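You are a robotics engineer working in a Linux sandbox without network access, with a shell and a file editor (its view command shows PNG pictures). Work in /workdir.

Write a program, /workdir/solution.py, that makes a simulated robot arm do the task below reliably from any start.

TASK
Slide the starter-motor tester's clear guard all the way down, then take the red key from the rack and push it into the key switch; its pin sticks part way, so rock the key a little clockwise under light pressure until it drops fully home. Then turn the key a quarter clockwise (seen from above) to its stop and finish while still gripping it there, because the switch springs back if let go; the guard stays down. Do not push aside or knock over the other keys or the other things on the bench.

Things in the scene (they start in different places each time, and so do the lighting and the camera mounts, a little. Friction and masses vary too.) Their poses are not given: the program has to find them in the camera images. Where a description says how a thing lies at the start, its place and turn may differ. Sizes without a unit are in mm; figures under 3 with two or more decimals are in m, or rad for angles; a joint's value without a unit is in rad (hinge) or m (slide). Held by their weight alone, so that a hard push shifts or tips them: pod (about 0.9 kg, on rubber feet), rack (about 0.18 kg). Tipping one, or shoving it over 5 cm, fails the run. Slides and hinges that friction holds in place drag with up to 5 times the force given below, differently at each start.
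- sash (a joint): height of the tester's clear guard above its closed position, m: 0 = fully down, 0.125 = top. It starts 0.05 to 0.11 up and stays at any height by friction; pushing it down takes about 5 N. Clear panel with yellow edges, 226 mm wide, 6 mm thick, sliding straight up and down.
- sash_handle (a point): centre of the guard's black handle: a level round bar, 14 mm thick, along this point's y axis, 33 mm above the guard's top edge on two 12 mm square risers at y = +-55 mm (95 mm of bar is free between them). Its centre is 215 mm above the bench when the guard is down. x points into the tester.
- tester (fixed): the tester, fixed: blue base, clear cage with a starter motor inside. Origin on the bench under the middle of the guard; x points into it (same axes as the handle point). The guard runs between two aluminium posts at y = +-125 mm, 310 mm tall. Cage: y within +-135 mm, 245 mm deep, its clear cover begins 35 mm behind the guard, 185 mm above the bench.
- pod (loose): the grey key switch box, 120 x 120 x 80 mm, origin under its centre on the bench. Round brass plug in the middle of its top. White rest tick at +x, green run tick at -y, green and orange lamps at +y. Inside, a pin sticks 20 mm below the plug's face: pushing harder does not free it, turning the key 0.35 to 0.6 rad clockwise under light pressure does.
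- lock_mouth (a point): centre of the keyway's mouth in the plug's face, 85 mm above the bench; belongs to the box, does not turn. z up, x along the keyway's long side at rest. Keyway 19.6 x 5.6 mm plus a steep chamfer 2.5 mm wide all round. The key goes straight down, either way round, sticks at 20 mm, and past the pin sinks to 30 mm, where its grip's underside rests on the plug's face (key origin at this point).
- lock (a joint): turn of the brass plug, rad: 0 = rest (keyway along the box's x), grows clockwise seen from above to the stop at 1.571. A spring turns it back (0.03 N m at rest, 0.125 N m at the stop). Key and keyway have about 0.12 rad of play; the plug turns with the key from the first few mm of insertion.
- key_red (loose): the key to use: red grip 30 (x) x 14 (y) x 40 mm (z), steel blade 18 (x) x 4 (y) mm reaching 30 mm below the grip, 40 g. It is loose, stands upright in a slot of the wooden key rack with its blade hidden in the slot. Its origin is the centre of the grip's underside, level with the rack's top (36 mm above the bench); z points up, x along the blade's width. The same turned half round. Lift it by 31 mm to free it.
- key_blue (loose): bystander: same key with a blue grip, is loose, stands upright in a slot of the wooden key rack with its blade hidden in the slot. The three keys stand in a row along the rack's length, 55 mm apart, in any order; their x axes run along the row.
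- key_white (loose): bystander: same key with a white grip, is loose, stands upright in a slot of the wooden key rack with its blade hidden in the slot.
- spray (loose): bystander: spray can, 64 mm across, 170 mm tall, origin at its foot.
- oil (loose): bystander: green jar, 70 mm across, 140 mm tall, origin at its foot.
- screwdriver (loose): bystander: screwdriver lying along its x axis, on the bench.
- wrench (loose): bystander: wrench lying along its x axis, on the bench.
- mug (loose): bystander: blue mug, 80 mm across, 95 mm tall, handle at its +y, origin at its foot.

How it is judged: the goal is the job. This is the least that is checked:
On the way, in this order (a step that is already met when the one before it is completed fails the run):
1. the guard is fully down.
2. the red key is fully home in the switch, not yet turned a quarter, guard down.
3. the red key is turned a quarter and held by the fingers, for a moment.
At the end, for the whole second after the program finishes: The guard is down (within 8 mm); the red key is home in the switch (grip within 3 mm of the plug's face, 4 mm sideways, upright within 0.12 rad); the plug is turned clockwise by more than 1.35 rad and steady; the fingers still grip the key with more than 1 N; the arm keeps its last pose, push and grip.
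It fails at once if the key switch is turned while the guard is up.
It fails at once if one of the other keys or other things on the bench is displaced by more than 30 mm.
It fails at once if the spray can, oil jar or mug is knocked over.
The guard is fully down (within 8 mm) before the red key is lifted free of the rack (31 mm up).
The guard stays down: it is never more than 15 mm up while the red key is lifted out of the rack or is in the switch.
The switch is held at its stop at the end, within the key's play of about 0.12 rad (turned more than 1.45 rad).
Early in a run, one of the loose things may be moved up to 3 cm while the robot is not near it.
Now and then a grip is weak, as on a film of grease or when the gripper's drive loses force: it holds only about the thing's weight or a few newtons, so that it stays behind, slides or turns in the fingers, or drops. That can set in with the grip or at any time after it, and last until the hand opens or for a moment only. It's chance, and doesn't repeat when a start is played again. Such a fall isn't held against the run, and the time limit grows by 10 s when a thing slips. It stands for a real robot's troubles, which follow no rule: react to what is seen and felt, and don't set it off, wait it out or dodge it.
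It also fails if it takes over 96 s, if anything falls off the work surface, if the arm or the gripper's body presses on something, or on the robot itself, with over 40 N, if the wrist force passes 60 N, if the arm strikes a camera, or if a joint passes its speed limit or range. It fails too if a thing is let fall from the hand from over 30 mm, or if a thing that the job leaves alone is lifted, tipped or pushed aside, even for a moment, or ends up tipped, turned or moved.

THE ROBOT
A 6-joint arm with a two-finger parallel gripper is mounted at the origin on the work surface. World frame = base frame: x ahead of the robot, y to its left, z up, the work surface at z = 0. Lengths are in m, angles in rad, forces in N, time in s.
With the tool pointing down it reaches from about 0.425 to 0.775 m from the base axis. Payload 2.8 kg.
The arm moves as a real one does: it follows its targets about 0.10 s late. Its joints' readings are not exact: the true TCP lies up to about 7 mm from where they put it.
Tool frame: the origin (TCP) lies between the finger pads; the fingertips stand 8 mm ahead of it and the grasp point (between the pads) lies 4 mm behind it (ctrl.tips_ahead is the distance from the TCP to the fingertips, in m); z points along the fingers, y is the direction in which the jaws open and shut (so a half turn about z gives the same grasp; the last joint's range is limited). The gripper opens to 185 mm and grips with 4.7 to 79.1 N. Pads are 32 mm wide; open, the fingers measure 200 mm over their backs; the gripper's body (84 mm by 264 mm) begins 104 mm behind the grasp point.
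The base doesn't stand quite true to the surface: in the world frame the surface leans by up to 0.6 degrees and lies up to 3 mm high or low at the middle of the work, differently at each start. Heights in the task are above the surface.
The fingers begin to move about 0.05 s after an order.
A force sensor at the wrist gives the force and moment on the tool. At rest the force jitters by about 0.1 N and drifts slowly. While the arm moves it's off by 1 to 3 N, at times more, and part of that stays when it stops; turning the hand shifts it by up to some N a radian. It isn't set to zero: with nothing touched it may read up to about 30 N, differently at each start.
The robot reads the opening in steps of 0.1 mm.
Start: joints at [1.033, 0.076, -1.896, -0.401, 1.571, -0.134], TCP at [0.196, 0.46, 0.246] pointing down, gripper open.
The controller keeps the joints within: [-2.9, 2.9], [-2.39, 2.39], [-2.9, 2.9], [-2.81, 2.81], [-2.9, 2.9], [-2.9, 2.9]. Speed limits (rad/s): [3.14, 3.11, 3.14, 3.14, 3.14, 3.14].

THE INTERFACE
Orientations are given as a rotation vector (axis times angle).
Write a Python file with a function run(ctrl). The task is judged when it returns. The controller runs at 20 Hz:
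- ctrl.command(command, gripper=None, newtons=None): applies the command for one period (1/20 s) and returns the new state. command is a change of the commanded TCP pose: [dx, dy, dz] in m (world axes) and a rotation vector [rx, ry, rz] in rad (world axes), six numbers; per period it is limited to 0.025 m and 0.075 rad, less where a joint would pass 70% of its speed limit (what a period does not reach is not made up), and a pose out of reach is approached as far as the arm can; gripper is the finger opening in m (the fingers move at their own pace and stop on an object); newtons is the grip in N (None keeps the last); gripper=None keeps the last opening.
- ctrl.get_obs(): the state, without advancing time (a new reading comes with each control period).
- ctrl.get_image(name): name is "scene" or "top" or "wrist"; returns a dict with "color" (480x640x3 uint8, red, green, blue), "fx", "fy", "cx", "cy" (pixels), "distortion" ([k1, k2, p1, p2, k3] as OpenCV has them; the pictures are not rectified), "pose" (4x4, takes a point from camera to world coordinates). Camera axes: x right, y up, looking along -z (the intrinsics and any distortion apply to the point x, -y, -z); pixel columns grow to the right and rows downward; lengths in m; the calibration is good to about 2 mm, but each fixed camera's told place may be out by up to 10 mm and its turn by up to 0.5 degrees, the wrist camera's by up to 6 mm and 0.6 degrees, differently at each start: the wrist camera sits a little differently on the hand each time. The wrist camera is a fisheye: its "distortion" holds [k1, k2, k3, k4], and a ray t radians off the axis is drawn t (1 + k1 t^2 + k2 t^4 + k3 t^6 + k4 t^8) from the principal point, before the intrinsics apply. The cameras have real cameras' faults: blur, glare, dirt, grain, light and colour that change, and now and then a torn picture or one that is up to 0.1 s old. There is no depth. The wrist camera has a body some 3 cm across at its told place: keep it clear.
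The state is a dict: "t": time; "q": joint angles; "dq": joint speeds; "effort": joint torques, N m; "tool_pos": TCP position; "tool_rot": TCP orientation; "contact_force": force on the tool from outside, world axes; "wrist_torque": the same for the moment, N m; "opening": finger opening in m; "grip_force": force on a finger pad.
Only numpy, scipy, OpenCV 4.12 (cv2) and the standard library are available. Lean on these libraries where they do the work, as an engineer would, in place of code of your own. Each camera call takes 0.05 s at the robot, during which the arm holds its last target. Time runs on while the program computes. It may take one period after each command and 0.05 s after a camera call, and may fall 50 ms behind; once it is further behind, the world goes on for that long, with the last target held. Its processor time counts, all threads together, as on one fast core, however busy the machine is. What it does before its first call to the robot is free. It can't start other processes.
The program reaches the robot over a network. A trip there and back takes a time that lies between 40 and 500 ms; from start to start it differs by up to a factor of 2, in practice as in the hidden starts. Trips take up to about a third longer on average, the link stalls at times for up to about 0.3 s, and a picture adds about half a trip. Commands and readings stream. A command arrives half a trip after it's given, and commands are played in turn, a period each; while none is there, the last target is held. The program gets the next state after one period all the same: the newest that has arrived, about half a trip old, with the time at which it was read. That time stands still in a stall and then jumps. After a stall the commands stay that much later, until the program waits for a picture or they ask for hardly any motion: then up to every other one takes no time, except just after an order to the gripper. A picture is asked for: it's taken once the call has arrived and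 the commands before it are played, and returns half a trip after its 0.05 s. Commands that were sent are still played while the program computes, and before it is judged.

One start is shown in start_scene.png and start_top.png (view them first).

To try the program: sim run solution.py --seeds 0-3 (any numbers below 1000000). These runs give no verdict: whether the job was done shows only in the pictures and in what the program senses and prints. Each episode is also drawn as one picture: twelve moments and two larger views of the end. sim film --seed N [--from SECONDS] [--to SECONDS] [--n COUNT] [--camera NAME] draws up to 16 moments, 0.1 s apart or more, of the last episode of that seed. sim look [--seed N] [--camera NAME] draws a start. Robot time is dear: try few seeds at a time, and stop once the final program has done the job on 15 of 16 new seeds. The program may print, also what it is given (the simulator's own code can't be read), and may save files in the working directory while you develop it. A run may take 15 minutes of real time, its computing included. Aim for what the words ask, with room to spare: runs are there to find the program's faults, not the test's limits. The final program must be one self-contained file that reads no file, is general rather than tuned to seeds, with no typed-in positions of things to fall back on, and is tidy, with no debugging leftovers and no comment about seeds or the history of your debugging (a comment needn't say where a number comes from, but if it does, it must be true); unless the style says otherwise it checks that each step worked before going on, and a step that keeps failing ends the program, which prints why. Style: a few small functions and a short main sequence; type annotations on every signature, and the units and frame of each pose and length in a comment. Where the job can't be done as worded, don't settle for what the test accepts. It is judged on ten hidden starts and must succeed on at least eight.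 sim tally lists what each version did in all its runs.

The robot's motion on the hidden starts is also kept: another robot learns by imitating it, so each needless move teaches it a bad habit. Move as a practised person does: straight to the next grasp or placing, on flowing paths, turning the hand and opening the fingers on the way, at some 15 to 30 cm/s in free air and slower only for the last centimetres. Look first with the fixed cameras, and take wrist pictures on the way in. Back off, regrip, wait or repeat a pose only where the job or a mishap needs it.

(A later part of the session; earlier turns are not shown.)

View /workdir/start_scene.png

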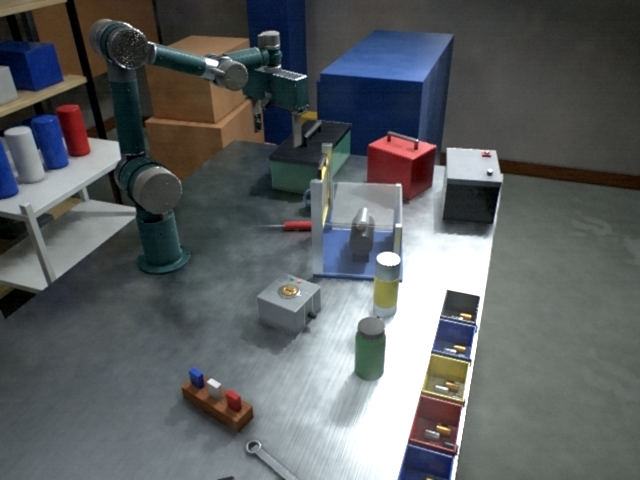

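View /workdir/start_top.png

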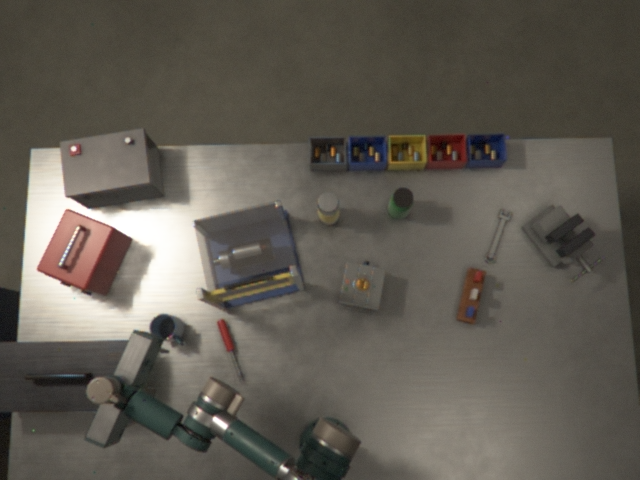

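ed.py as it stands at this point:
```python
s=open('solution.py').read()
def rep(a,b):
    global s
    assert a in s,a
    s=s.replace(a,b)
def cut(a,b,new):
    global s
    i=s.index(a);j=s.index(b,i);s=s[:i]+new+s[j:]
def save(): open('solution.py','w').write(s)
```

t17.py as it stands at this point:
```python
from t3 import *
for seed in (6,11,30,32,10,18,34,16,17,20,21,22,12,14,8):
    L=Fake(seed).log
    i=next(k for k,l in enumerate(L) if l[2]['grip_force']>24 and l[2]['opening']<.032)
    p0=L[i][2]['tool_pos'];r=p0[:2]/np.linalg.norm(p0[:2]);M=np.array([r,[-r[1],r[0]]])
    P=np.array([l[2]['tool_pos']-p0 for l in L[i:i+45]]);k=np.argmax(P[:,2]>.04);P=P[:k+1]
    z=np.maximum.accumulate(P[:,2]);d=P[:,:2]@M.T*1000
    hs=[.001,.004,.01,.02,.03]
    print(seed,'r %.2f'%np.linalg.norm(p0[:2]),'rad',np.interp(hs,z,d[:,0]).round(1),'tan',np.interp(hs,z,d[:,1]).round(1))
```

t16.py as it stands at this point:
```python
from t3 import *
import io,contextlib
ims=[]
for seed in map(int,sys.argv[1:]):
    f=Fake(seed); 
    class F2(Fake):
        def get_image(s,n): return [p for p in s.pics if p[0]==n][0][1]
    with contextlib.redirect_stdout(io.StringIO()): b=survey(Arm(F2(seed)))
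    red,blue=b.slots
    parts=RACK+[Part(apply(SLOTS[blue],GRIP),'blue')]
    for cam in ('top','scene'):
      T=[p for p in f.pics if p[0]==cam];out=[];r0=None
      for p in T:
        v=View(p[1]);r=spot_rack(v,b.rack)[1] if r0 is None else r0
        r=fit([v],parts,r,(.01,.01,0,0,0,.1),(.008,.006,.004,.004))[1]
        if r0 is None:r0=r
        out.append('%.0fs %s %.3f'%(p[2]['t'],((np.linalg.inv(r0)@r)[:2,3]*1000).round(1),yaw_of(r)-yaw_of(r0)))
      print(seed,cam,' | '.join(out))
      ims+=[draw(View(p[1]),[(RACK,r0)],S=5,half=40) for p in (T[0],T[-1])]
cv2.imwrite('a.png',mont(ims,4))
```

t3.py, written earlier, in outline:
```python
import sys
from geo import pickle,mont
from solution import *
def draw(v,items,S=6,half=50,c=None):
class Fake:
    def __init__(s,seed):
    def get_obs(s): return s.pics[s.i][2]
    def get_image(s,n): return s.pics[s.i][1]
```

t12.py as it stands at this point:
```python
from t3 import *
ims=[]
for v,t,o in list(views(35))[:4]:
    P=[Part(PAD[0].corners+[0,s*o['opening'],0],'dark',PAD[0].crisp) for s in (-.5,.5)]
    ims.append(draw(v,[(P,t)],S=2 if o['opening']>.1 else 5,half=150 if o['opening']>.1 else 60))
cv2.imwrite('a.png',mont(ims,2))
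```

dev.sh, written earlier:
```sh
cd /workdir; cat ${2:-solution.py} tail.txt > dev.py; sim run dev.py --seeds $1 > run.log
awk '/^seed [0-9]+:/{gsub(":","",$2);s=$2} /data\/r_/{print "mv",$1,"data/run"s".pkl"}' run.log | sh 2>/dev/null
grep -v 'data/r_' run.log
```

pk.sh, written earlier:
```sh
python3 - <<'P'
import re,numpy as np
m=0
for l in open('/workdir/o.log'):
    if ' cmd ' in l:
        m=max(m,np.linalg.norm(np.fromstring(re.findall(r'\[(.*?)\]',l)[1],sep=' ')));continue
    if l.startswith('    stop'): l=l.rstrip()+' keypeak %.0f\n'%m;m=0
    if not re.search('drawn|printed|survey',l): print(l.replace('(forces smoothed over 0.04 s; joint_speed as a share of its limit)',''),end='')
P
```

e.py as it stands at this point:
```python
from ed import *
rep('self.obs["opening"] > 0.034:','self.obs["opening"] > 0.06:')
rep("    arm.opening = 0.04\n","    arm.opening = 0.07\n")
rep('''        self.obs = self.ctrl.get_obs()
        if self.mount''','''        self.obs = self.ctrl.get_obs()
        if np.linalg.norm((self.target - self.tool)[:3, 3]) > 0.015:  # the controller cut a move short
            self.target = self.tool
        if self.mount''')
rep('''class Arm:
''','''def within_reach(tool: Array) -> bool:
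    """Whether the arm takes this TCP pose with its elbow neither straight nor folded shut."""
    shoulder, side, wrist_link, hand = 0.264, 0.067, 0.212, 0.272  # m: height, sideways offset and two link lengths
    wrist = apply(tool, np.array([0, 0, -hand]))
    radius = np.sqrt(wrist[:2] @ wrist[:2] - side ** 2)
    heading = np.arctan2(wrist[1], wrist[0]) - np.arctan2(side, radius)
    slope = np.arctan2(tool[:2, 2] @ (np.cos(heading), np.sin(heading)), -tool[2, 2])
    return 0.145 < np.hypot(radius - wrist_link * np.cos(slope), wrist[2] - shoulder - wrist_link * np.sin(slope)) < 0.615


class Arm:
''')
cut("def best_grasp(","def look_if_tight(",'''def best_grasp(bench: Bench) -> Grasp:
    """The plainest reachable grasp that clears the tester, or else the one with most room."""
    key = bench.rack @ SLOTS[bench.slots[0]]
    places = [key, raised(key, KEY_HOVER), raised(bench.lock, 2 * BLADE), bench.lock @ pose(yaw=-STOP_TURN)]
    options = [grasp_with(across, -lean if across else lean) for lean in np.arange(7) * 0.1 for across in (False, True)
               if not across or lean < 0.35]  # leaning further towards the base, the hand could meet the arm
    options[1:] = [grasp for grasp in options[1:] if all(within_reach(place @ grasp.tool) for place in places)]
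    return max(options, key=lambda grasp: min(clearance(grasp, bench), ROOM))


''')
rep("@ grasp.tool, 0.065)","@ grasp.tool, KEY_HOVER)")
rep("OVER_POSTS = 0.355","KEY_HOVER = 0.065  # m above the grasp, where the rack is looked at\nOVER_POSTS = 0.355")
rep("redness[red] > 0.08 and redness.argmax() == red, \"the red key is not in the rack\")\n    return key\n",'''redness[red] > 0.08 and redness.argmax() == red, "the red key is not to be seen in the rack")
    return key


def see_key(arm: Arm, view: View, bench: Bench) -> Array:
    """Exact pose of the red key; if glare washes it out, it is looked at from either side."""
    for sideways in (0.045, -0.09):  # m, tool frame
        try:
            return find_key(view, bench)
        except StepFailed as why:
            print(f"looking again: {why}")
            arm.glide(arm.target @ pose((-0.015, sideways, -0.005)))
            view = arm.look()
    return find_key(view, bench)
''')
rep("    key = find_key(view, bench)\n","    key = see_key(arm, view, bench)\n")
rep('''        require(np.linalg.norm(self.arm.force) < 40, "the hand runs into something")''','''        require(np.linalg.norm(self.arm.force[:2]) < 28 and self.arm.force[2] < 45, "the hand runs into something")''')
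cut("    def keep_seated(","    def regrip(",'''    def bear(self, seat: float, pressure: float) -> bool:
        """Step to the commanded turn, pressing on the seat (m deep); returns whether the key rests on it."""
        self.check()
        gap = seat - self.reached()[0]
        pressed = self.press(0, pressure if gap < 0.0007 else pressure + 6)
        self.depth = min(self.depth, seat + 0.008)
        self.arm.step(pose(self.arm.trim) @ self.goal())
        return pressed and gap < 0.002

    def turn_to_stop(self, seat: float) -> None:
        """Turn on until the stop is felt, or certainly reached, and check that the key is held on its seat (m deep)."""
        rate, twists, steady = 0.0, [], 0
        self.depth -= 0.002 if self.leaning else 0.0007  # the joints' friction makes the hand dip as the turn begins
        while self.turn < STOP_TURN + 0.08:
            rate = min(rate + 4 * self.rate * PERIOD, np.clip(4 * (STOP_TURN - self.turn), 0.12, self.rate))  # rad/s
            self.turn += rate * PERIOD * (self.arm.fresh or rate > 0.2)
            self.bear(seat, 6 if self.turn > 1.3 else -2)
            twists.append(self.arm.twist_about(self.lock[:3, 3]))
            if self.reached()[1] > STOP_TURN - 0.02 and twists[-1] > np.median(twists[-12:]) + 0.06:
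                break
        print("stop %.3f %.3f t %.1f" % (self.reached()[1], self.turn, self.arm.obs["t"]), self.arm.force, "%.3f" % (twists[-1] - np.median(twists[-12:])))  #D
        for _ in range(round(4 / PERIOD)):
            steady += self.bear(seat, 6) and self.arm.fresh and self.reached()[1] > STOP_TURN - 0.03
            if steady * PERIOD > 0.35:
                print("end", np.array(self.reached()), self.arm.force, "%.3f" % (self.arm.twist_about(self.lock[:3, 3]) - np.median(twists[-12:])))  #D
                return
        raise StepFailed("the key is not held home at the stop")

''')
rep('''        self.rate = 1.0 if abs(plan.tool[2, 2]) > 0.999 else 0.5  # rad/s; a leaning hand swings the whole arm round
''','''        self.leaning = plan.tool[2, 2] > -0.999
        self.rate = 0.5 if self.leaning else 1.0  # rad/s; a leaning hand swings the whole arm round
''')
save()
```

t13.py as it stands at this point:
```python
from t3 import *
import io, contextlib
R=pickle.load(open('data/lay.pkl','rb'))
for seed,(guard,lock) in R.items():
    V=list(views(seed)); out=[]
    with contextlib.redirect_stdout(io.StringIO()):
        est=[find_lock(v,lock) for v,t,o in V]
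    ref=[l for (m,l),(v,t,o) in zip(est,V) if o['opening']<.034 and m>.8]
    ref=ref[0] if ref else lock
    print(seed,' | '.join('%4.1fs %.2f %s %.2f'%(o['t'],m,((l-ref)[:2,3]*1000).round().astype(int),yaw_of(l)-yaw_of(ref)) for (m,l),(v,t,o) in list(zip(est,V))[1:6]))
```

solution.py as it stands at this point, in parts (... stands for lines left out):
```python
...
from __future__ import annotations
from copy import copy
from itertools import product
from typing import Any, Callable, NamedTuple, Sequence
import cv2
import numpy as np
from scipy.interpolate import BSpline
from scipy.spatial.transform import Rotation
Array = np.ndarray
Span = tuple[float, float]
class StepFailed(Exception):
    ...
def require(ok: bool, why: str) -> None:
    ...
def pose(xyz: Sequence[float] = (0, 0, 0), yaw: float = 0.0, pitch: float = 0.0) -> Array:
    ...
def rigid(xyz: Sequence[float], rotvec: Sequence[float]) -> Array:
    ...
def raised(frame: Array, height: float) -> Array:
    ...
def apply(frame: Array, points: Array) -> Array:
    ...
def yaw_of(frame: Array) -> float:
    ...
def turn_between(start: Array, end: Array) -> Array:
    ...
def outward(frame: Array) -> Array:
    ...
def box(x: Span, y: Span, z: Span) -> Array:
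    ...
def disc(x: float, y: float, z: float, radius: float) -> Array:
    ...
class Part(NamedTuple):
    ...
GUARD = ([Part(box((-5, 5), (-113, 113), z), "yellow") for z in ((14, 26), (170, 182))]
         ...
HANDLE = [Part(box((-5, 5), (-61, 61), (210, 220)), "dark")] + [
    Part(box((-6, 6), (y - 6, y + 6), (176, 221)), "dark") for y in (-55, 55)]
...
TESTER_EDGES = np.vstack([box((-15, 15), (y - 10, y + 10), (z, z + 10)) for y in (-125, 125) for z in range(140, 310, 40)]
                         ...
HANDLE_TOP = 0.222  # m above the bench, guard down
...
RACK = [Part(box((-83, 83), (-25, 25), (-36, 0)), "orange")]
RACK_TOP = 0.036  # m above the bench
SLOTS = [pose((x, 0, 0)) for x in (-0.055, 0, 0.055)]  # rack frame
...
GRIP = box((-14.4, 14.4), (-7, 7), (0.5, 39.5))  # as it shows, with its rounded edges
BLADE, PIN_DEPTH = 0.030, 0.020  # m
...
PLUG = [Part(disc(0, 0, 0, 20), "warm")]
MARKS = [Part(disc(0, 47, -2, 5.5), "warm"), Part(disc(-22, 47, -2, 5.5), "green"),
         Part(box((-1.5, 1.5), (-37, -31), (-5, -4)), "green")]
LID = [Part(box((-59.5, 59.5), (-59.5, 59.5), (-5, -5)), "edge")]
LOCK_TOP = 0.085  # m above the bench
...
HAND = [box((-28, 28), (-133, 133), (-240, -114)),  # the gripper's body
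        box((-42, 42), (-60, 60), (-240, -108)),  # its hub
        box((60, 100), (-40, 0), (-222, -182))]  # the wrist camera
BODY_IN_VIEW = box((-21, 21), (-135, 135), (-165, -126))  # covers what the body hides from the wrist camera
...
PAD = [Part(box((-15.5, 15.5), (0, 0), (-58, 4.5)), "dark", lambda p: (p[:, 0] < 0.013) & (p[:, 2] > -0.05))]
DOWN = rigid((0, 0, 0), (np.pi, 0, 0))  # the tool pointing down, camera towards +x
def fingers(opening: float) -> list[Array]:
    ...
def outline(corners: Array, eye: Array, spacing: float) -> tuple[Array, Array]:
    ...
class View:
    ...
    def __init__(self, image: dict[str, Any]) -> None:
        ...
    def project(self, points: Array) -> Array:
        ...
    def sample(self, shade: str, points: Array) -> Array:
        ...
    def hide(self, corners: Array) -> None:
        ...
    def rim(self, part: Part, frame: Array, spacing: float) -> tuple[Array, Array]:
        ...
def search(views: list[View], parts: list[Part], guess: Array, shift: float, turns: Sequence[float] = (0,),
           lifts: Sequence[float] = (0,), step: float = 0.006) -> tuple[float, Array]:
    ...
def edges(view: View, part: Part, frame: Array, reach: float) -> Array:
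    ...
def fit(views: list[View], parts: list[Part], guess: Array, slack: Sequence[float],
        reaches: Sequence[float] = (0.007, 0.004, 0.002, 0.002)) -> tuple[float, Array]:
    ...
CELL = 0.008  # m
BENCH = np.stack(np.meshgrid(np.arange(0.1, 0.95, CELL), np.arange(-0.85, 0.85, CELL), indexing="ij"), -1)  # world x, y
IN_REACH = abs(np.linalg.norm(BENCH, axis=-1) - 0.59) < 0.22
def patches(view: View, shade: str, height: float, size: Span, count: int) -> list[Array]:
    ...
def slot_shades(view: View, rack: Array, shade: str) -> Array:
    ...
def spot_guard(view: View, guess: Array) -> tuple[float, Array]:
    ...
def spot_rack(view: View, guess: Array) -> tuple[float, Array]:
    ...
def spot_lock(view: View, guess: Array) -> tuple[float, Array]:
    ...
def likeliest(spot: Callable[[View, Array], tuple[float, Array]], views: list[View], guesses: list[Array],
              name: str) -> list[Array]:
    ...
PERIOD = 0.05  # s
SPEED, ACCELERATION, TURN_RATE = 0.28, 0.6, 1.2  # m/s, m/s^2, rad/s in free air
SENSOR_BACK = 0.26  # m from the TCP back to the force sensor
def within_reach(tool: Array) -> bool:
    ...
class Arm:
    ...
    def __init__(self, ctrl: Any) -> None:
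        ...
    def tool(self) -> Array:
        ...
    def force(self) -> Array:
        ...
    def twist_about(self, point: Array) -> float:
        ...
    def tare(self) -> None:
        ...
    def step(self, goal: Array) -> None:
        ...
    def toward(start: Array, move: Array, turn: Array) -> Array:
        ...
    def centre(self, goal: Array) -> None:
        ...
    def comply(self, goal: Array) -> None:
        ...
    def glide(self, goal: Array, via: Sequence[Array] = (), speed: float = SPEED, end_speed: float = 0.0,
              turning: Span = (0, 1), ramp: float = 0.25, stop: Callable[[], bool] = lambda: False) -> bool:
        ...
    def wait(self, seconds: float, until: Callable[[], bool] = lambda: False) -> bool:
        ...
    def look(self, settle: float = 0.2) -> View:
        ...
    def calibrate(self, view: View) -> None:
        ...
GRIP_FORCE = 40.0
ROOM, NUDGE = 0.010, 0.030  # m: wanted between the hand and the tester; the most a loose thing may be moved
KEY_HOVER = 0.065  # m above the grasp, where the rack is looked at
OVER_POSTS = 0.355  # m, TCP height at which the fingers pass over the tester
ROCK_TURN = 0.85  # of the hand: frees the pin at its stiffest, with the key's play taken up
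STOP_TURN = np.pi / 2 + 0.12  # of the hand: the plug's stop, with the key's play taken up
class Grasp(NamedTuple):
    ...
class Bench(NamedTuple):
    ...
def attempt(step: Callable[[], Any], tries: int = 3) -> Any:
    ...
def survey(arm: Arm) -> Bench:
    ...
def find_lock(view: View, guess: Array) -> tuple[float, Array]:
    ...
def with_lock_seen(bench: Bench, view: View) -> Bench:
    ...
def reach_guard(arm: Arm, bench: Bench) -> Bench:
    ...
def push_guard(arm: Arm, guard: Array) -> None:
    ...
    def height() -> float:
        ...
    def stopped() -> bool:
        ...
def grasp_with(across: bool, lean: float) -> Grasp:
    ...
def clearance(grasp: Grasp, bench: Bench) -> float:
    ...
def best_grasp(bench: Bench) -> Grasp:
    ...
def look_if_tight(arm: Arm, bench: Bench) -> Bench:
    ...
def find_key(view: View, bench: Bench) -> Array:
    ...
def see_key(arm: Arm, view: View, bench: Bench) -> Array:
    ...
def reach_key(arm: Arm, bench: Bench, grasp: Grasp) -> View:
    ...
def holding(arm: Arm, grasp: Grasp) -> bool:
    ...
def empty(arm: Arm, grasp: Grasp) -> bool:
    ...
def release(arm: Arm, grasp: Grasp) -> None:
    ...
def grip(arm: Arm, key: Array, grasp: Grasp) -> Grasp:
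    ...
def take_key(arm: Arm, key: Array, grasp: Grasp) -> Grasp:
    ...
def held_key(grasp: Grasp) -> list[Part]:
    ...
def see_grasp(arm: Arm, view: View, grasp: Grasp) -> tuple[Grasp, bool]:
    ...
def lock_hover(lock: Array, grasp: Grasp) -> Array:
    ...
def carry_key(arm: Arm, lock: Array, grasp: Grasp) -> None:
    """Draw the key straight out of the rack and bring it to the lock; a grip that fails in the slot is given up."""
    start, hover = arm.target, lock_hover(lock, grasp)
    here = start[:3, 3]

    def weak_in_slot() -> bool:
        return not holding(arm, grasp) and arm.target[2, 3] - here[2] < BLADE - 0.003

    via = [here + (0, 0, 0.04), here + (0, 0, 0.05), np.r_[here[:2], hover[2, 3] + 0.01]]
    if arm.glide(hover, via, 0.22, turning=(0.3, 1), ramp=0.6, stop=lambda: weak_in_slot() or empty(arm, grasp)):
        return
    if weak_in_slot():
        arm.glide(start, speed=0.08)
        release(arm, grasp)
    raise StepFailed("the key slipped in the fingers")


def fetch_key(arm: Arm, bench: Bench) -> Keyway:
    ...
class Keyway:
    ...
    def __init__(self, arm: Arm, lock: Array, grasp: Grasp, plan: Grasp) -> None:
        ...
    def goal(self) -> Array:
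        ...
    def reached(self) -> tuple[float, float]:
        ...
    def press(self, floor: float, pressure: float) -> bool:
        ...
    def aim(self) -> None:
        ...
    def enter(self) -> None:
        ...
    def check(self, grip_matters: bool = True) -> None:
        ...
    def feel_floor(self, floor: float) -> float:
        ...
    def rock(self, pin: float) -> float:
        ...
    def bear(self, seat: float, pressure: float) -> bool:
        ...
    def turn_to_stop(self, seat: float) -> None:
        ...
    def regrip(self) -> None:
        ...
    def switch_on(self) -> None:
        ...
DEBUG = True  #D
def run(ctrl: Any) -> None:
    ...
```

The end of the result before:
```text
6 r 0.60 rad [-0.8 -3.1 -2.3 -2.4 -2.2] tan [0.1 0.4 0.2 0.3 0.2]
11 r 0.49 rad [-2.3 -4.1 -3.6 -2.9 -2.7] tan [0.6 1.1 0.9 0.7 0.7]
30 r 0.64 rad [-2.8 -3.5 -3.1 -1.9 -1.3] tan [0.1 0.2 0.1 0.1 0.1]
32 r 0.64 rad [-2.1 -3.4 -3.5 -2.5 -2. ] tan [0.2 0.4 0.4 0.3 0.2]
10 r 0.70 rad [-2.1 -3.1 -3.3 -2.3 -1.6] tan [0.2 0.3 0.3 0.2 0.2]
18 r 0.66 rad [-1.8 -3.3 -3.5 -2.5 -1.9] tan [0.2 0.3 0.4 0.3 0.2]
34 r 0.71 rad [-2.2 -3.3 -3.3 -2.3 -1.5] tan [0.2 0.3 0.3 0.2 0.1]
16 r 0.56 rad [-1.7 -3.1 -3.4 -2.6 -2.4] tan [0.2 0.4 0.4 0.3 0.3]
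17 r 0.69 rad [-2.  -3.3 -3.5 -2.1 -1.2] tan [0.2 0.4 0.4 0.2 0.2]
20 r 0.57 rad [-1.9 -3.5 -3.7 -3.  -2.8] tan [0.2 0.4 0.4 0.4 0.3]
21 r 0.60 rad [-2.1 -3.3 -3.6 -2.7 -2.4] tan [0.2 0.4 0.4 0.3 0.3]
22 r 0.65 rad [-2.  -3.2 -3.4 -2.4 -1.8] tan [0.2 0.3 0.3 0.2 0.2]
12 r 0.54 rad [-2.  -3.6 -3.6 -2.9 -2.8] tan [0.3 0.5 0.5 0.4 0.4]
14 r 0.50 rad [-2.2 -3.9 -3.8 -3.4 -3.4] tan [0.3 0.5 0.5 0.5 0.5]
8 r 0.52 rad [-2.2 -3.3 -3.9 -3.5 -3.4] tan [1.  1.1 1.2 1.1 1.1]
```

```bash
cd /workdir && cat > e.py <<'E'
from ed import *
rep('''    via = [here + (0, 0, 0.04), here + (0, 0, 0.05), np.r_[here[:2], hover[2, 3] + 0.01]]
''','''    # As the joints reverse, their friction pulls the hand about 3 mm towards the base, and the rack with it.
    out = here[:2] * (1 + 0.003 / np.linalg.norm(here[:2]))
    via = [np.r_[out, z] for z in (*(here[2] + (0.004, 0.012, 0.04, 0.05)), hover[2, 3] + 0.01)]
''')
save()
E
python3 e.py; sed -i 's/here\[2\] + (0.004, 0.012, 0.04, 0.05)/here[2] + np.array([0.004, 0.012, 0.04, 0.05])/' solution.py; sh dev.sh 30,35,40,41 > o.log; sh pk.sh; sim tally | tail -2; sed -i 's/^for seed in .*/for seed in map(int,sys.argv[1:]):/' t17.py; python3 t17.py 30 35 40 41; python3 t16.py 30 35 40 41
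```

```text
seed 30: ran (32.66 s, 0.37 s of it while the program computed)
  peaks : {'wrist_N': 30.65, 'joint_speed': 0.35}
    guard 0.79 [0.5202 0.2085 0.0502] 0.030
    lock 0.42 [0.4962 0.0174 0.085 ] 2.956 dz 0.0000
    guard stop -0.0067 drag 8.4 t 9.1 [-3.9718 -1.1604 11.8589]
    lock 0.99 [ 0.5059 -0.0101  0.0849] -0.326 dz -0.0001
    lock 0.97 [ 0.5082 -0.013   0.085 ] -0.325 dz 0.0001
    plan w 0.014 lean 0.40 room 0.017
    key 0.71 [ 0.4834 -0.3353  0.0342] -0.200 [ 0.0054 -0.6878  0.7042] [ 0.0554 -0.0001  0.    ]
    grip t 16.6 [ 0.0002 -0.0005 -0.001 ]
    held [-0.0001  0.     -0.0001] -0.000 held [ 0.0008 -0.      0.0013] -0.100 contrast 0.74 gain 0.17
    lock 1.00 [ 0.5063 -0.0118  0.0832] -0.322 dz 0.0001
    pin 0.0209 t 23.6 [-2.6845  0.7481  3.8914] [-0.0011 -0.0008  0.    ]
    seat 0.0309 turn 0.38 t 26.3 [-4.6077 -2.6502  7.8342]
    stop 1.725 1.763 t 30.0 [-5.7875 -2.4268  8.398 ] 0.111 keypeak 32
    end [0.0314 1.7627] [-2.4183 -2.378   5.7086] 0.280
seed 35: stopped at 28.80 s: the arm or the gripper's body pressed on something with over 40 N (gripper body/arm wrist3 on tester_c5) (28.8 s, 0.36 s of it while the program computed)
  peaks : {'wrist_N': 41.52, 'joint_speed': 0.45}
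    guard 0.83 [0.4713 0.2345 0.1001] -0.075
    lock 0.94 [ 0.4835 -0.0103  0.0849] 0.315 dz -0.0001
    guard stop -0.0023 drag 8.6 t 8.3 [-5.823  -0.9836 12.3553]
    lock 0.93 [ 0.4837 -0.0096  0.0848] 0.333 dz -0.0001
    lock 0.95 [ 0.4848 -0.013   0.085 ] 0.317 dz 0.0002
    plan w 0.030 lean 0.30 room -0.009
    key 0.65 [ 0.6072 -0.3265  0.0345] -0.486 [0.0081 0.5719 0.    ] [-0.0001 -0.0003  0.    ]
    grip t 16.4 [ 0.0004  0.0002 -0.0008]
    held [ 0.0001 -0.      0.0003] 0.000 held [ 0.0012 -0.     -0.0048] -0.076 contrast 0.68 gain 0.14
    lock 1.00 [ 0.4864 -0.0132  0.0835] 0.330 dz 0.0000
    pin 0.0173 t 22.3 [0.935  1.0653 6.3384] [-0.0001 -0.0009  0.    ]
    seat 0.0273 turn 0.48 t 25.2 [-4.4913 -0.105   5.5491]
    stop 1.729 1.758 t 28.6 [-19.7515   0.9686  11.4907] 1.033 keypeak 29
    taking the key afresh: the hand runs into something
seed 40: ran (31.34 s, 0.34 s of it while the program computed)
  peaks : {'wrist_N': 23.06, 'joint_speed': 0.32}
    guard 0.63 [0.596  0.2654 0.05  ] -0.206
    lock 0.95 [ 0.63   -0.1046  0.085 ] -0.117 dz 0.0000
    guard stop -0.0051 drag 8.7 t 9.5 [-3.3325 -0.857  11.4054]
    lock 0.97 [ 0.6335 -0.0842  0.085 ] -0.135 dz 0.0000
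    plan w 0.014 lean 0.00 room 0.073
    key 1.00 [ 0.4916 -0.3973  0.036 ] -0.734 [ 0.5045  0.0225 -0.5891] [-0.0549  0.0001  0.    ]
    grip t 16.0 [ 0.0001 -0.0005 -0.0009]
    held [-0. -0. -0.] 0.000 held [-0.      0.      0.0005] -0.002 contrast 0.69 gain 0.03
    lock 0.97 [ 0.6331 -0.0858  0.085 ] -0.135 dz -0.0000
    pin 0.0227 t 23.9 [-0.8231 -0.0563  3.2656] [-0.0007 -0.001   0.    ]
    seat 0.0326 turn 0.54 t 26.2 [0.1139 3.6862 4.6056]
    stop 1.713 1.754 t 28.5 [ 1.9155  3.9991 10.3958] 0.087 keypeak 41
    end [0.0326 1.751 ] [ 1.1633  3.389  10.4936] 0.272
seed 41: ran (28.48 s, 0.3 s of it while the program computed)
  peaks : {'wrist_N': 20.67, 'joint_speed': 0.32}
    guard 0.75 [0.5505 0.2679 0.0685] 0.386
    lock 1.00 [ 0.6419 -0.1788  0.0851] 0.084 dz 0.0001
    guard stop -0.0056 drag 8.3 t 8.6 [-3.9392 -2.3556 11.9532]
    lock 1.00 [ 0.6471 -0.1737  0.0849] 0.072 dz -0.0001
    plan w 0.014 lean 0.00 room 0.181
    key 0.88 [ 0.5522 -0.4274  0.0369] -0.038 [-0.0318  0.8016 -0.7252] [0.0007 0.0001 0.    ]
    grip t 14.6 [ 0.0003 -0.0003 -0.0009]
    held [0.0003 0.     0.0001] -0.000 held [0.     0.     0.0004] 0.015 contrast 0.75 gain 0.00
    lock 1.00 [ 0.646  -0.1729  0.086 ] 0.067 dz 0.0001
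    pin 0.0220 t 21.6 [-0.7444  2.5362  3.3284] [-0.0003 -0.0007  0.    ]
    seat 0.0319 turn 0.51 t 23.8 [0.1896 4.1143 4.5129]
    stop 1.711 1.732 t 26.0 [5.0367 1.5846 6.8104] 0.079 keypeak 12
    end [0.0319 1.7316] [3.3017 1.7709 7.5858] 0.157
4 run
version 13, dev.py: 4 runs, on seeds 30,35,40-41; peak wrist force 42 N, highest fall 0 mm, largest shift of a thing to be left alone 0 mm
The program as it stands hasn't run.
30 r 0.64 rad [-0.2  0.6  1.   1.1  1.3] tan [ 0. -0. -0. -0. -0.]
35 r 0.69 rad [-0.3  0.   0.5  1.3  1.8] tan [ 0.1 -0.  -0.1 -0.3 -0.4]
40 r 0.58 rad [-0.7 -0.7  0.1  0.8  0.9] tan [0.2 0.4 0.3 0.3 0.3]
41 r 0.70 rad [-0.4 -0.1  0.4  1.2  1.8] tan [-0.3 -0.3 -0.3 -0.4 -0.5]
30 top 0s [0. 0.] 0.000 | 1s [0.1 0.1] 0.002 | 4s [-0.1 -0. ] -0.002 | 12s [ 0.2 -0. ] -0.000 | 15s [ 3.8 -0.8] -0.022 | 20s [0.3 0.2] 0.002 | 31s [-0.2  0.2] 0.007
30 scene 1s [0. 0.] 0.000 | 1s [-0.   0.4] -0.002 | 5s [-0.1  0.5] -0.006 | 12s [0.  0.1] 0.001 | 15s [-0.3  0.3] -0.007 | 20s [0.1 0.7] 0.008 | 31s [-0.2  1. ] 0.004
35 top 0s [ 0. -0.] 0.000 | 1s [0.2 0.1] 0.001 | 4s [0.  0.1] -0.003 | 11s [-0.  0.] 0.000 | 14s [-2.3  0.6] 0.013 | 19s [0.3 0. ] 0.000
35 scene 0s [ 0. -0.] 0.000 | 1s [-0.1  0. ] -0.002 | 4s [-0.1  0.1] 0.001 | 11s [-0.1 -0.1] 0.000 | 15s [ 0.1 -0. ] 0.010 | 20s [-0.1 -0.2] 0.004
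40 top 0s [0. 0.] 0.000 | 1s [0.4 0. ] -0.000 | 5s [-0.4  0.9] -0.014 | 14s [-0.1 -0.4] 0.005 | 19s [ 0.5 -0.1] 0.002 | 30s [1.7 0.4] -0.008
40 scene 1s [0. 0.] 0.000 | 2s [-0.2  0.1] 0.002 | 5s [-0.4  0.2] 0.001 | 14s [ 0.5 -0.4] -0.000 | 20s [0.2 0. ] 0.003 | 30s [-1.4  0.8] -0.002
41 top 0s [-0.  0.] 0.000 | 1s [-0.1 -0.1] 0.001 | 4s [-0.3 -0. ] 0.001 | 13s [2.2 0.6] -0.001 | 17s [-0.4 -0. ] -0.001 | 27s [ 0.1 -0. ] 0.001
41 scene 0s [0. 0.] 0.000 | 1s [-0.   0.1] 0.000 | 4s [-0.1  0.1] 0.000 | 13s [ 0.1 -0.1] 0.000 | 17s [-0.1  0.1] 0.002 | 27s [-0.   0.1] 0.003
```

```bash
cd /workdir && cat > t18.py <<'E'
from t3 import *
def ik(tool):
    w=apply(tool,np.array([0,0,-.2716]));r=np.sqrt(w[:2]@w[:2]-.0668**2);h=np.arctan2(w[1],w[0])-np.arctan2(.0668,r)
    sl=np.arctan2(tool[:2,2]@(np.cos(h),np.sin(h)),-tool[2,2])
    a,b=r-.2123*np.cos(sl),w[2]-.2636-.2123*np.sin(sl);D=np.hypot(a,b)
    q3=-np.arccos(np.clip((D*D-.3639**2-.2775**2)/(2*.3639*.2775),-1,1))
    q2=np.arctan2(a,b)-np.arctan2(.2775*np.sin(-q3),.3639+.2775*np.cos(q3));q4=np.pi/2-sl-(q2-q3)
    return np.array([D,h,q2,q3,q4])
if __name__=='__main__':
    L=pose((.5043,-.0123,.083),-.311)
    for t in (.5,.7,.8,.9,1.): print('s30 -0.8',t,ik(L@pose(yaw=-t)@grasp_with(True,-.8).tool))
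    L=pose((.4205,-.026,.081),-.303)
    for l in (.3,.35): print('s11',l,ik(L@pose(yaw=-1.75)@grasp_with(True,-l).tool), min(ik(L@pose(yaw=-t)@grasp_with(True,-l).tool)[0] for t in np.linspace(0,1.75,20)))
    L=pose((.4864,-.0132,.0835),.33);G=pose((.4713,.2345,.1),-.075);b=Bench(G,None,None,L,None)
    for l in np.arange(.2,.8,.1): print('s35 %.1f'%l,'across %.3f flat %.3f'%(clearance(grasp_with(True,-l),b),clearance(grasp_with(False,l),b)),ik(L@pose(yaw=-1.75)@grasp_with(True,-l).tool))
E
python3 t18.py
```

```text
s30 -0.8 0.5 [ 0.1811 -0.555   0.8259 -2.6354 -2.1455]
s30 -0.8 0.7 [ 0.171  -0.5163  1.0845 -2.673  -2.6413]
s30 -0.8 0.8 [ 0.1719 -0.4864  1.1834 -2.6696 -2.8242]
s30 -0.8 0.9 [ 0.1749 -0.4488  1.2575 -2.6585 -2.9633]
s30 -0.8 1.0 [ 0.1788 -0.4037  1.3094 -2.6439 -3.064 ]
s11 0.3 [ 0.1453 -0.1602  0.5227 -2.7717 -2.009 ] 0.13707958454754288
s11 0.35 [ 0.134  -0.1479  0.6431 -2.818  -2.2223] 0.12402801901091062
s35 0.2 across -0.015 flat -0.024 [ 0.2305 -0.2038  0.3978 -2.4556 -1.4705]
s35 0.3 across -0.010 flat -0.011 [ 0.2033 -0.2265  0.4912 -2.5542 -1.7547]
s35 0.4 across -0.004 flat -0.005 [ 0.1801 -0.2514  0.6345 -2.639  -2.0738]
s35 0.5 across 0.006 flat -0.000 [ 0.1631 -0.2784  0.8266 -2.7028 -2.4197]
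s35 0.6 across 0.016 flat 0.004 [ 0.1544 -0.3075  1.0468 -2.736  -2.7623]
s35 0.7 across 0.027 flat -0.003 [ 0.1558 -0.3384  1.2568 -2.7307 -3.056 ]
s35 0.8 across 0.038 flat -0.010 [ 0.1672 -0.3706  1.4268 -2.6872 -3.272 ]
```

```bash
cd /workdir && cat > e.py <<'E'
from ed import *
cut("def within_reach(","class Arm:",'''def within_reach(tool: Array) -> bool:
    """Whether the arm takes this TCP pose without stretching straight or folding onto itself."""
    shoulder, side = 0.264, 0.067  # m: height of the shoulder, and offset of the arm's plane from the base axis
    upper, fore, link, hand = 0.364, 0.278, 0.212, 0.272  # m, lengths from joint to joint
    wrist = apply(tool, np.array([0, 0, -hand]))
    radius = np.sqrt(wrist[:2] @ wrist[:2] - side ** 2)
    heading = np.arctan2(wrist[1], wrist[0]) - np.arctan2(side, radius)
    slope = np.arctan2(tool[:2, 2] @ (np.cos(heading), np.sin(heading)), -tool[2, 2])  # of the wrist link
    out, up = radius - link * np.cos(slope), wrist[2] - shoulder - link * np.sin(slope)
    elbow = np.arccos(np.clip((out ** 2 + up ** 2 - upper ** 2 - fore ** 2) / (2 * upper * fore), -1, 1))
    fore_slope = np.arctan2(up, out) + np.arctan2(fore * np.sin(elbow), upper + fore * np.cos(elbow)) - elbow
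    return bool(0.57 < elbow < 2.83 and slope - fore_slope < 2.48)


''')
cut("def best_grasp(","def look_if_tight(",'''def best_grasp(bench: Bench) -> Grasp:
    """The plainest reachable grasp that clears the tester, or else the one with most room."""
    key = bench.rack @ SLOTS[bench.slots[0]]
    places = [key, raised(key, KEY_HOVER), raised(bench.lock, 2 * BLADE)]
    places += [bench.lock @ pose(yaw=-turn) for turn in np.linspace(0, STOP_TURN + 0.06, 6)]
    best = grasp_with(False, 0)
    room = clearance(best, bench)
    for lean, across in product(np.arange(13) * 0.05, (False, True)):
        if room > ROOM:
            break
        grasp = grasp_with(across, -lean if across else lean)
        if all(within_reach(place @ grasp.tool) for place in places) and clearance(grasp, bench) > room:
            best, room = grasp, clearance(grasp, bench)
    return best


''')
save()
E
python3 e.py; cat > t19.py <<'E'
from t3 import *
import time
R=pickle.load(open('data/lay.pkl','rb'))
L=pose((.4864,-.0132,.0835),.33);G=pose((.4713,.2345,.1),-.075);b=Bench(G,pose((.6072,-.3265,.035),-.486),[1,2],L,None)
t=time.process_time();g=best_grasp(b);print(time.process_time()-t,g.width,np.arccos(-g.tool[2,2]),clearance(g,b))
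b=Bench(pose((.5176,.2126,.06),-.135),pose((.4322,-.2369,.035),.095),[1,2],pose((.4205,-.026,.081),-.303),None);g=best_grasp(b);print(g.width,np.arccos(-g.tool[2,2]),clearance(g,b))
# shuffle layouts
rng=np.random.default_rng(0);Gs=[g for g,l in R.values()];Ls=[l for g,l in R.values()];res=[]
while len(res)<600:
    G=pose((*rng.normal(0,.015,2),0))@Gs[rng.integers(30)];L=pose((*rng.normal(0,.015,2),0))@Ls[rng.integers(30)]
    c=apply(np.linalg.inv(G)@L,box((-60,60),(-60,60),(0,0)))
    d=np.maximum(np.array([-.03,-.15])-c[:,:2],c[:,:2]-[.25,.15]).max(1).min()
    if d<.005 or np.linalg.norm(L[:2,3])<.42: continue
    a=rng.uniform(-.85,-.3);r=rng.uniform(.48,.7)
    b=Bench(G,pose((r*np.cos(a),r*np.sin(a),.036),rng.uniform(-.6,.4)),[rng.integers(3),0],L,None);g=best_grasp(b)
    res.append((clearance(g,b),np.arccos(-g.tool[2,2]),g.width))
res=np.array(res);print('neg',(res[:,0]<0).mean(),'<4',(res[:,0]<.004).mean(),'lean',(res[:,1]>.01).mean(),'across',(res[:,2]>.02).mean())
E
python3 t19.py
```

```text
0.2546446470000001 0.03 0.5000000000000001 0.0057584484047699756
0.03 0.30000000000000016 0.0112628339470923
neg 0.0 <4 0.0 lean 0.09166666666666666 across 0.06
```

```bash
cd /workdir && cat > t12.py <<'E'
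from t3 import *
ims=[]
for seed,g in ((30,grasp_with(False,.4)),(35,grasp_with(True,-.3)),(11,grasp_with(True,-.3)),(41,grasp_with(False,0))):
    v,t,o=[x for x in views(seed) if x[2]['opening']<.034][0]
    P=held_key(g)
    ims.append(draw(v,[(P,t)],S=8,half=28))
    S=np.array([[search([v],P,t@pose(pitch=tilt)@pose((0,0,0)),0,lifts=[l],step=.0012)[0] for tilt in np.arange(-4,5)*.05] for l in np.arange(-3,4)*.002]);print(seed);print(S.round(2))
cv2.imwrite('a.png',mont(ims,4))
E
python3 t12.py
```

View /workdir/a.png

```text
30
[[ 0.3   0.12  0.03 -0.06 -0.11 -0.12 -0.09 -0.1  -0.13]
 [ 0.44  0.32  0.33  0.18  0.06 -0.02 -0.04 -0.12 -0.09]
 [ 0.58  0.54  0.74  0.52  0.46  0.37  0.25  0.22  0.05]
 [ 0.32  0.47  0.74  0.57  0.57  0.55  0.56  0.59  0.29]
 [ 0.13  0.12  0.39  0.47  0.46  0.52  0.61  0.7   0.46]
 [-0.07 -0.02  0.02  0.15  0.1   0.25  0.46  0.49  0.45]
 [-0.1  -0.07 -0.12 -0.01 -0.09 -0.05  0.13  0.03  0.23]]
35
[[ 0.41  0.45  0.38  0.59  0.53  0.39  0.31  0.1  -0.05]
 [ 0.42  0.51  0.44  0.62  0.54  0.38  0.26  0.05 -0.07]
 [ 0.42  0.54  0.48  0.64  0.54  0.38  0.22 -0.   -0.09]
 [ 0.43  0.56  0.52  0.67  0.55  0.36  0.16 -0.03 -0.1 ]
 [ 0.42  0.58  0.55  0.68  0.56  0.32  0.1  -0.04 -0.1 ]
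 [ 0.41  0.59  0.58  0.7   0.56  0.29  0.04 -0.06 -0.09]
 [ 0.39  0.61  0.6   0.7   0.55  0.25  0.02 -0.06 -0.09]]
11
[[ 0.06 -0.06 -0.    0.08  0.18  0.24  0.29  0.32  0.26]
 [ 0.12 -0.03  0.03  0.15  0.23  0.27  0.29  0.31  0.24]
 [ 0.16  0.    0.06  0.21  0.31  0.28  0.29  0.31  0.2 ]
 [ 0.2   0.04  0.09  0.26  0.36  0.29  0.29  0.29  0.14]
 [ 0.28  0.1   0.16  0.31  0.39  0.3   0.29  0.26  0.05]
 [ 0.34  0.19  0.23  0.38  0.41  0.3   0.28  0.21 -0.  ]
 [ 0.37  0.25  0.28  0.42  0.42  0.31  0.26  0.11 -0.06]]
41
[[ 0.05  0.36  0.55  0.43  0.61  0.4   0.28  0.19  0.11]
 [-0.04  0.12  0.55  0.44  0.75  0.45  0.38  0.29  0.19]
 [-0.06  0.09  0.41  0.55  0.77  0.48  0.44  0.44  0.29]
 [ 0.02  0.15  0.36  0.52  0.76  0.45  0.47  0.5   0.33]
 [ 0.19  0.14  0.26  0.42  0.7   0.4   0.46  0.48  0.32]
 [ 0.21  0.13  0.13  0.24  0.35  0.34  0.43  0.48  0.37]
 [ 0.21  0.1   0.    0.01  0.19  0.28  0.41  0.48  0.38]]
```

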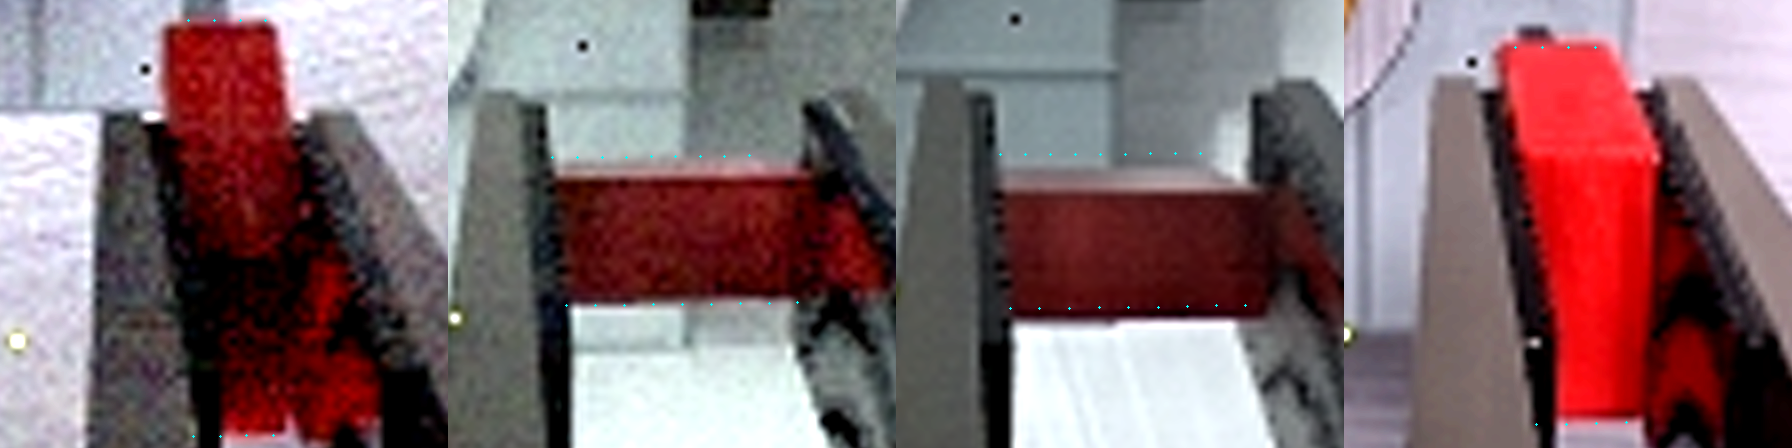

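```bash
cd /workdir && cat > t20.py <<'E'
from t3 import *
for seed in list(range(24))+[30,31,32,33,34,35,40,41]:
    V=[x for x in views(seed) if x[2]['opening']<.034]
    if not V: continue
    v,t,o=V[0]; ac=o['opening']>.02; lean=np.arccos(-t[2,2]); lean=0 if lean<.03 else lean
    g=grasp_with(ac,-lean if ac else lean);P=held_key(g)
    tries=[(*search([v],P,t@pose(pitch=tilt),0,lifts=np.arange(-11,3)*.002,step=.0012),tilt) for tilt in np.arange(-7,8)*.05]
    c,far,tilt=max(tries,key=lambda f:f[0]-.5*abs(f[2]))
    b0=search([v],P,t,0,step=.0012)[0];b1=search([v],P,t,.0012,step=.0012)[0]
    print(seed,'%.2f tilt %.2f dz %.0f gain %.2f %.2f'%(c,tilt,1000*(far-t)[2,3],c-b0,c-b1))
E
python3 t20.py
```

```text
0 0.65 tilt 0.00 dz -6 gain 0.00 -0.06
1 0.73 tilt 0.00 dz 0 gain 0.00 -0.00
2 0.69 tilt 0.00 dz -4 gain 0.15 0.01
3 0.66 tilt 0.00 dz 0 gain 0.00 0.00
4 0.62 tilt -0.05 dz -2 gain 0.19 -0.02
5 0.59 tilt 0.05 dz -6 gain 0.51 -0.05
6 0.61 tilt 0.00 dz -2 gain 0.01 0.01
7 0.71 tilt 0.00 dz -2 gain 0.01 -0.01
8 0.72 tilt 0.00 dz -4 gain 0.10 -0.01
9 0.51 tilt 0.00 dz 0 gain 0.00 -0.00
10 0.71 tilt 0.00 dz 0 gain 0.00 -0.01
11 0.41 tilt 0.00 dz 4 gain 0.05 -0.08
12 0.68 tilt 0.00 dz 0 gain 0.00 0.00
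13 0.57 tilt 0.00 dz -2 gain 0.01 -0.17
14 0.74 tilt 0.00 dz -6 gain 0.26 0.06
15 0.63 tilt 0.00 dz -4 gain 0.06 -0.03
16 0.72 tilt 0.00 dz 2 gain 0.00 0.00
17 0.72 tilt 0.05 dz 0 gain 0.10 0.03
18 0.45 tilt 0.00 dz -4 gain 0.13 0.01
19 0.64 tilt 0.00 dz 0 gain 0.00 -0.04
20 0.73 tilt 0.00 dz -4 gain 0.18 -0.00
21 0.63 tilt 0.00 dz -4 gain 0.08 -0.01
22 0.75 tilt 0.00 dz 0 gain 0.00 0.00
23 0.76 tilt 0.00 dz -2 gain 0.01 0.01
30 0.74 tilt -0.10 dz -2 gain 0.17 0.17
31 0.48 tilt 0.00 dz -6 gain 0.16 0.00
32 0.77 tilt 0.00 dz -8 gain 0.69 0.25
33 0.71 tilt 0.00 dz -10 gain 0.67 0.31
34 0.70 tilt 0.00 dz -4 gain 0.09 0.04
35 0.69 tilt -0.05 dz 4 gain 0.14 0.02
40 0.72 tilt 0.05 dz 0 gain 0.07 0.00
41 0.77 tilt 0.00 dz -2 gain 0.01 -0.00
```

```bash
cd /workdir && cat > t12.py <<'E'
from t3 import *
ims=[]
for seed in (32,33,5,14):
    v,t,o=[x for x in views(seed) if x[2]['opening']<.034][0]
    P=held_key(grasp_with(False,0))
    ims.append(draw(v,[(P,t)],S=8,half=28))
    if seed>30:
      L=Fake(seed).log
      i=next(k for k,l in enumerate(L) if l[2]['grip_force']>24 and l[2]['opening']<.032)
      print(seed)
      for c,g,o in L[i:i+260:5]: print('  %.1f z %.4f fz %.1f op %.4f g %.0f'%(o['t'],o['tool_pos'][2],o['contact_force'][2]-L[i][2]['contact_force'][2],o['opening'],o['grip_force']))
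      print(min(l[2]['grip_force'] for l in L[i:i+100]))
cv2.imwrite('a.png',mont(ims,4))
E
python3 t12.py
```

View /workdir/a.png

```text
32
  16.0 z 0.0570 fz 0.0 op 0.0138 g 40
  16.2 z 0.0570 fz -0.1 op 0.0138 g 40
  16.5 z 0.0605 fz -1.4 op 0.0138 g 40
  16.7 z 0.0963 fz -0.7 op 0.0138 g 40
  16.9 z 0.1425 fz -1.0 op 0.0138 g 40
  17.2 z 0.1616 fz -0.4 op 0.0138 g 40
  17.5 z 0.1640 fz -0.9 op 0.0138 g 40
  17.7 z 0.1638 fz -0.6 op 0.0138 g 40
  18.0 z 0.1625 fz -0.9 op 0.0138 g 40
  19.3 z 0.1607 fz -0.6 op 0.0138 g 40
  19.5 z 0.1608 fz -0.9 op 0.0138 g 40
  19.8 z 0.1634 fz -0.3 op 0.0138 g 40
  20.0 z 0.1591 fz -0.5 op 0.0138 g 40
  20.3 z 0.1560 fz -0.3 op 0.0138 g 40
  20.5 z 0.1542 fz -0.2 op 0.0138 g 40
  20.8 z 0.1523 fz -0.3 op 0.0138 g 40
  21.0 z 0.1515 fz -0.4 op 0.0138 g 40
  21.3 z 0.1501 fz -0.3 op 0.0138 g 40
  21.5 z 0.1484 fz -0.6 op 0.0138 g 40
  21.8 z 0.1464 fz -0.5 op 0.0138 g 40
  22.0 z 0.1447 fz -0.4 op 0.0138 g 40
  22.3 z 0.1430 fz -0.6 op 0.0138 g 40
  22.5 z 0.1412 fz -0.6 op 0.0138 g 40
  22.8 z 0.1394 fz -0.3 op 0.0138 g 40
  23.0 z 0.1377 fz -0.7 op 0.0138 g 40
  23.2 z 0.1363 fz -0.2 op 0.0138 g 40
  23.5 z 0.1342 fz -0.6 op 0.0138 g 40
  23.8 z 0.1324 fz -0.2 op 0.0138 g 40
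  24.0 z 0.1307 fz -0.3 op 0.0138 g 40
  24.3 z 0.1290 fz -0.5 op 0.0138 g 40
  24.5 z 0.1272 fz -0.7 op 0.0138 g 40
  24.8 z 0.1259 fz -0.3 op 0.0138 g 40
  25.0 z 0.1255 fz 0.0 op 0.0179 g 0
  25.3 z 0.1257 fz -0.1 op 0.0260 g 0
  25.5 z 0.1270 fz 1.0 op 0.0260 g 0
  25.7 z 0.1159 fz -1.0 op 0.0260 g 0
  26.0 z 0.1161 fz 0.4 op 0.0138 g 40
  26.3 z 0.1161 fz 1.4 op 0.0138 g 40
  26.5 z 0.1161 fz 1.5 op 0.0138 g 40
  26.7 z 0.1161 fz 1.5 op 0.0138 g 40
  27.0 z 0.1156 fz 12.5 op 0.0138 g 40
  27.3 z 0.1156 fz 11.6 op 0.0138 g 40
  27.5 z 0.1155 fz 9.6 op 0.0138 g 40
  27.8 z 0.1147 fz 1.5 op 0.0138 g 40
  28.0 z 0.1145 fz 1.7 op 0.0138 g 40
  28.3 z 0.1138 fz 0.5 op 0.0138 g 40
  28.5 z 0.1096 fz 1.6 op 0.0138 g 40
  28.8 z 0.1073 fz 1.2 op 0.0138 g 40
  29.0 z 0.1065 fz 1.3 op 0.0138 g 40
  29.3 z 0.1061 fz 7.5 op 0.0138 g 40
  29.5 z 0.1060 fz 11.1 op 0.0138 g 40
  29.8 z 0.1060 fz 11.7 op 0.0138 g 40
2.7143569663167
33
  13.3 z 0.0552 fz 0.0 op 0.0138 g 40
  13.5 z 0.0552 fz -0.2 op 0.0138 g 40
  13.8 z 0.0555 fz -2.7 op 0.0138 g 40
  14.0 z 0.0760 fz -1.2 op 0.0138 g 40
  14.3 z 0.1209 fz -1.9 op 0.0138 g 40
  14.5 z 0.1593 fz 0.7 op 0.0138 g 40
  14.8 z 0.1625 fz -1.0 op 0.0138 g 40
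  15.0 z 0.1621 fz -0.1 op 0.0138 g 40
  15.6 z 0.1595 fz -0.7 op 0.0138 g 40
  15.9 z 0.1592 fz -0.9 op 0.0138 g 40
  16.1 z 0.1597 fz -0.9 op 0.0138 g 40
  16.4 z 0.1577 fz -0.9 op 0.0138 g 40
  16.6 z 0.1559 fz -0.6 op 0.0138 g 40
  16.9 z 0.1528 fz -0.8 op 0.0138 g 40
  17.1 z 0.1509 fz -0.9 op 0.0138 g 40
  17.4 z 0.1492 fz -0.6 op 0.0138 g 40
  17.6 z 0.1473 fz -0.6 op 0.0138 g 40
  17.9 z 0.1456 fz -0.1 op 0.0138 g 40
  18.1 z 0.1439 fz -0.7 op 0.0138 g 40
  18.4 z 0.1422 fz -0.6 op 0.0138 g 40
  18.6 z 0.1404 fz -0.9 op 0.0138 g 40
  18.9 z 0.1386 fz -0.8 op 0.0138 g 40
  19.1 z 0.1367 fz -0.9 op 0.0138 g 40
  19.4 z 0.1350 fz -0.8 op 0.0138 g 40
  19.6 z 0.1335 fz -0.9 op 0.0138 g 40
  19.9 z 0.1315 fz -0.9 op 0.0138 g 40
  20.1 z 0.1311 fz -0.7 op 0.0255 g 0
  20.4 z 0.1319 fz -1.1 op 0.0260 g 0
  20.6 z 0.1192 fz -0.4 op 0.0260 g 0
  20.9 z 0.1135 fz -0.5 op 0.0260 g 0
  21.1 z 0.1135 fz -0.2 op 0.0138 g 40
  21.4 z 0.1135 fz -0.3 op 0.0138 g 40
  21.6 z 0.1139 fz -0.8 op 0.0138 g 40
  21.9 z 0.1139 fz -0.7 op 0.0138 g 40
  22.1 z 0.1132 fz 9.0 op 0.0138 g 40
  22.4 z 0.1130 fz 11.4 op 0.0138 g 40
  22.6 z 0.1129 fz 10.5 op 0.0138 g 40
  22.9 z 0.1126 fz 2.6 op 0.0138 g 40
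  23.1 z 0.1122 fz 1.2 op 0.0138 g 40
  23.4 z 0.1088 fz 1.1 op 0.0138 g 40
  23.6 z 0.1047 fz 0.8 op 0.0138 g 40
  23.9 z 0.1040 fz 1.1 op 0.0138 g 40
  24.1 z 0.1035 fz 5.9 op 0.0138 g 40
  24.4 z 0.1034 fz 11.2 op 0.0138 g 40
  24.6 z 0.1034 fz 10.4 op 0.0138 g 40
  24.9 z 0.1034 fz 9.8 op 0.0140 g 40
  25.1 z 0.1034 fz 10.6 op 0.0140 g 40
  25.4 z 0.1034 fz 9.4 op 0.0140 g 40
  25.6 z 0.1034 fz 11.0 op 0.0140 g 40
  25.9 z 0.1034 fz 11.5 op 0.0140 g 40
  26.1 z 0.1034 fz 10.9 op 0.0140 g 40
  26.4 z 0.1034 fz 11.5 op 0.0140 g 40
3.8550279289484024
```

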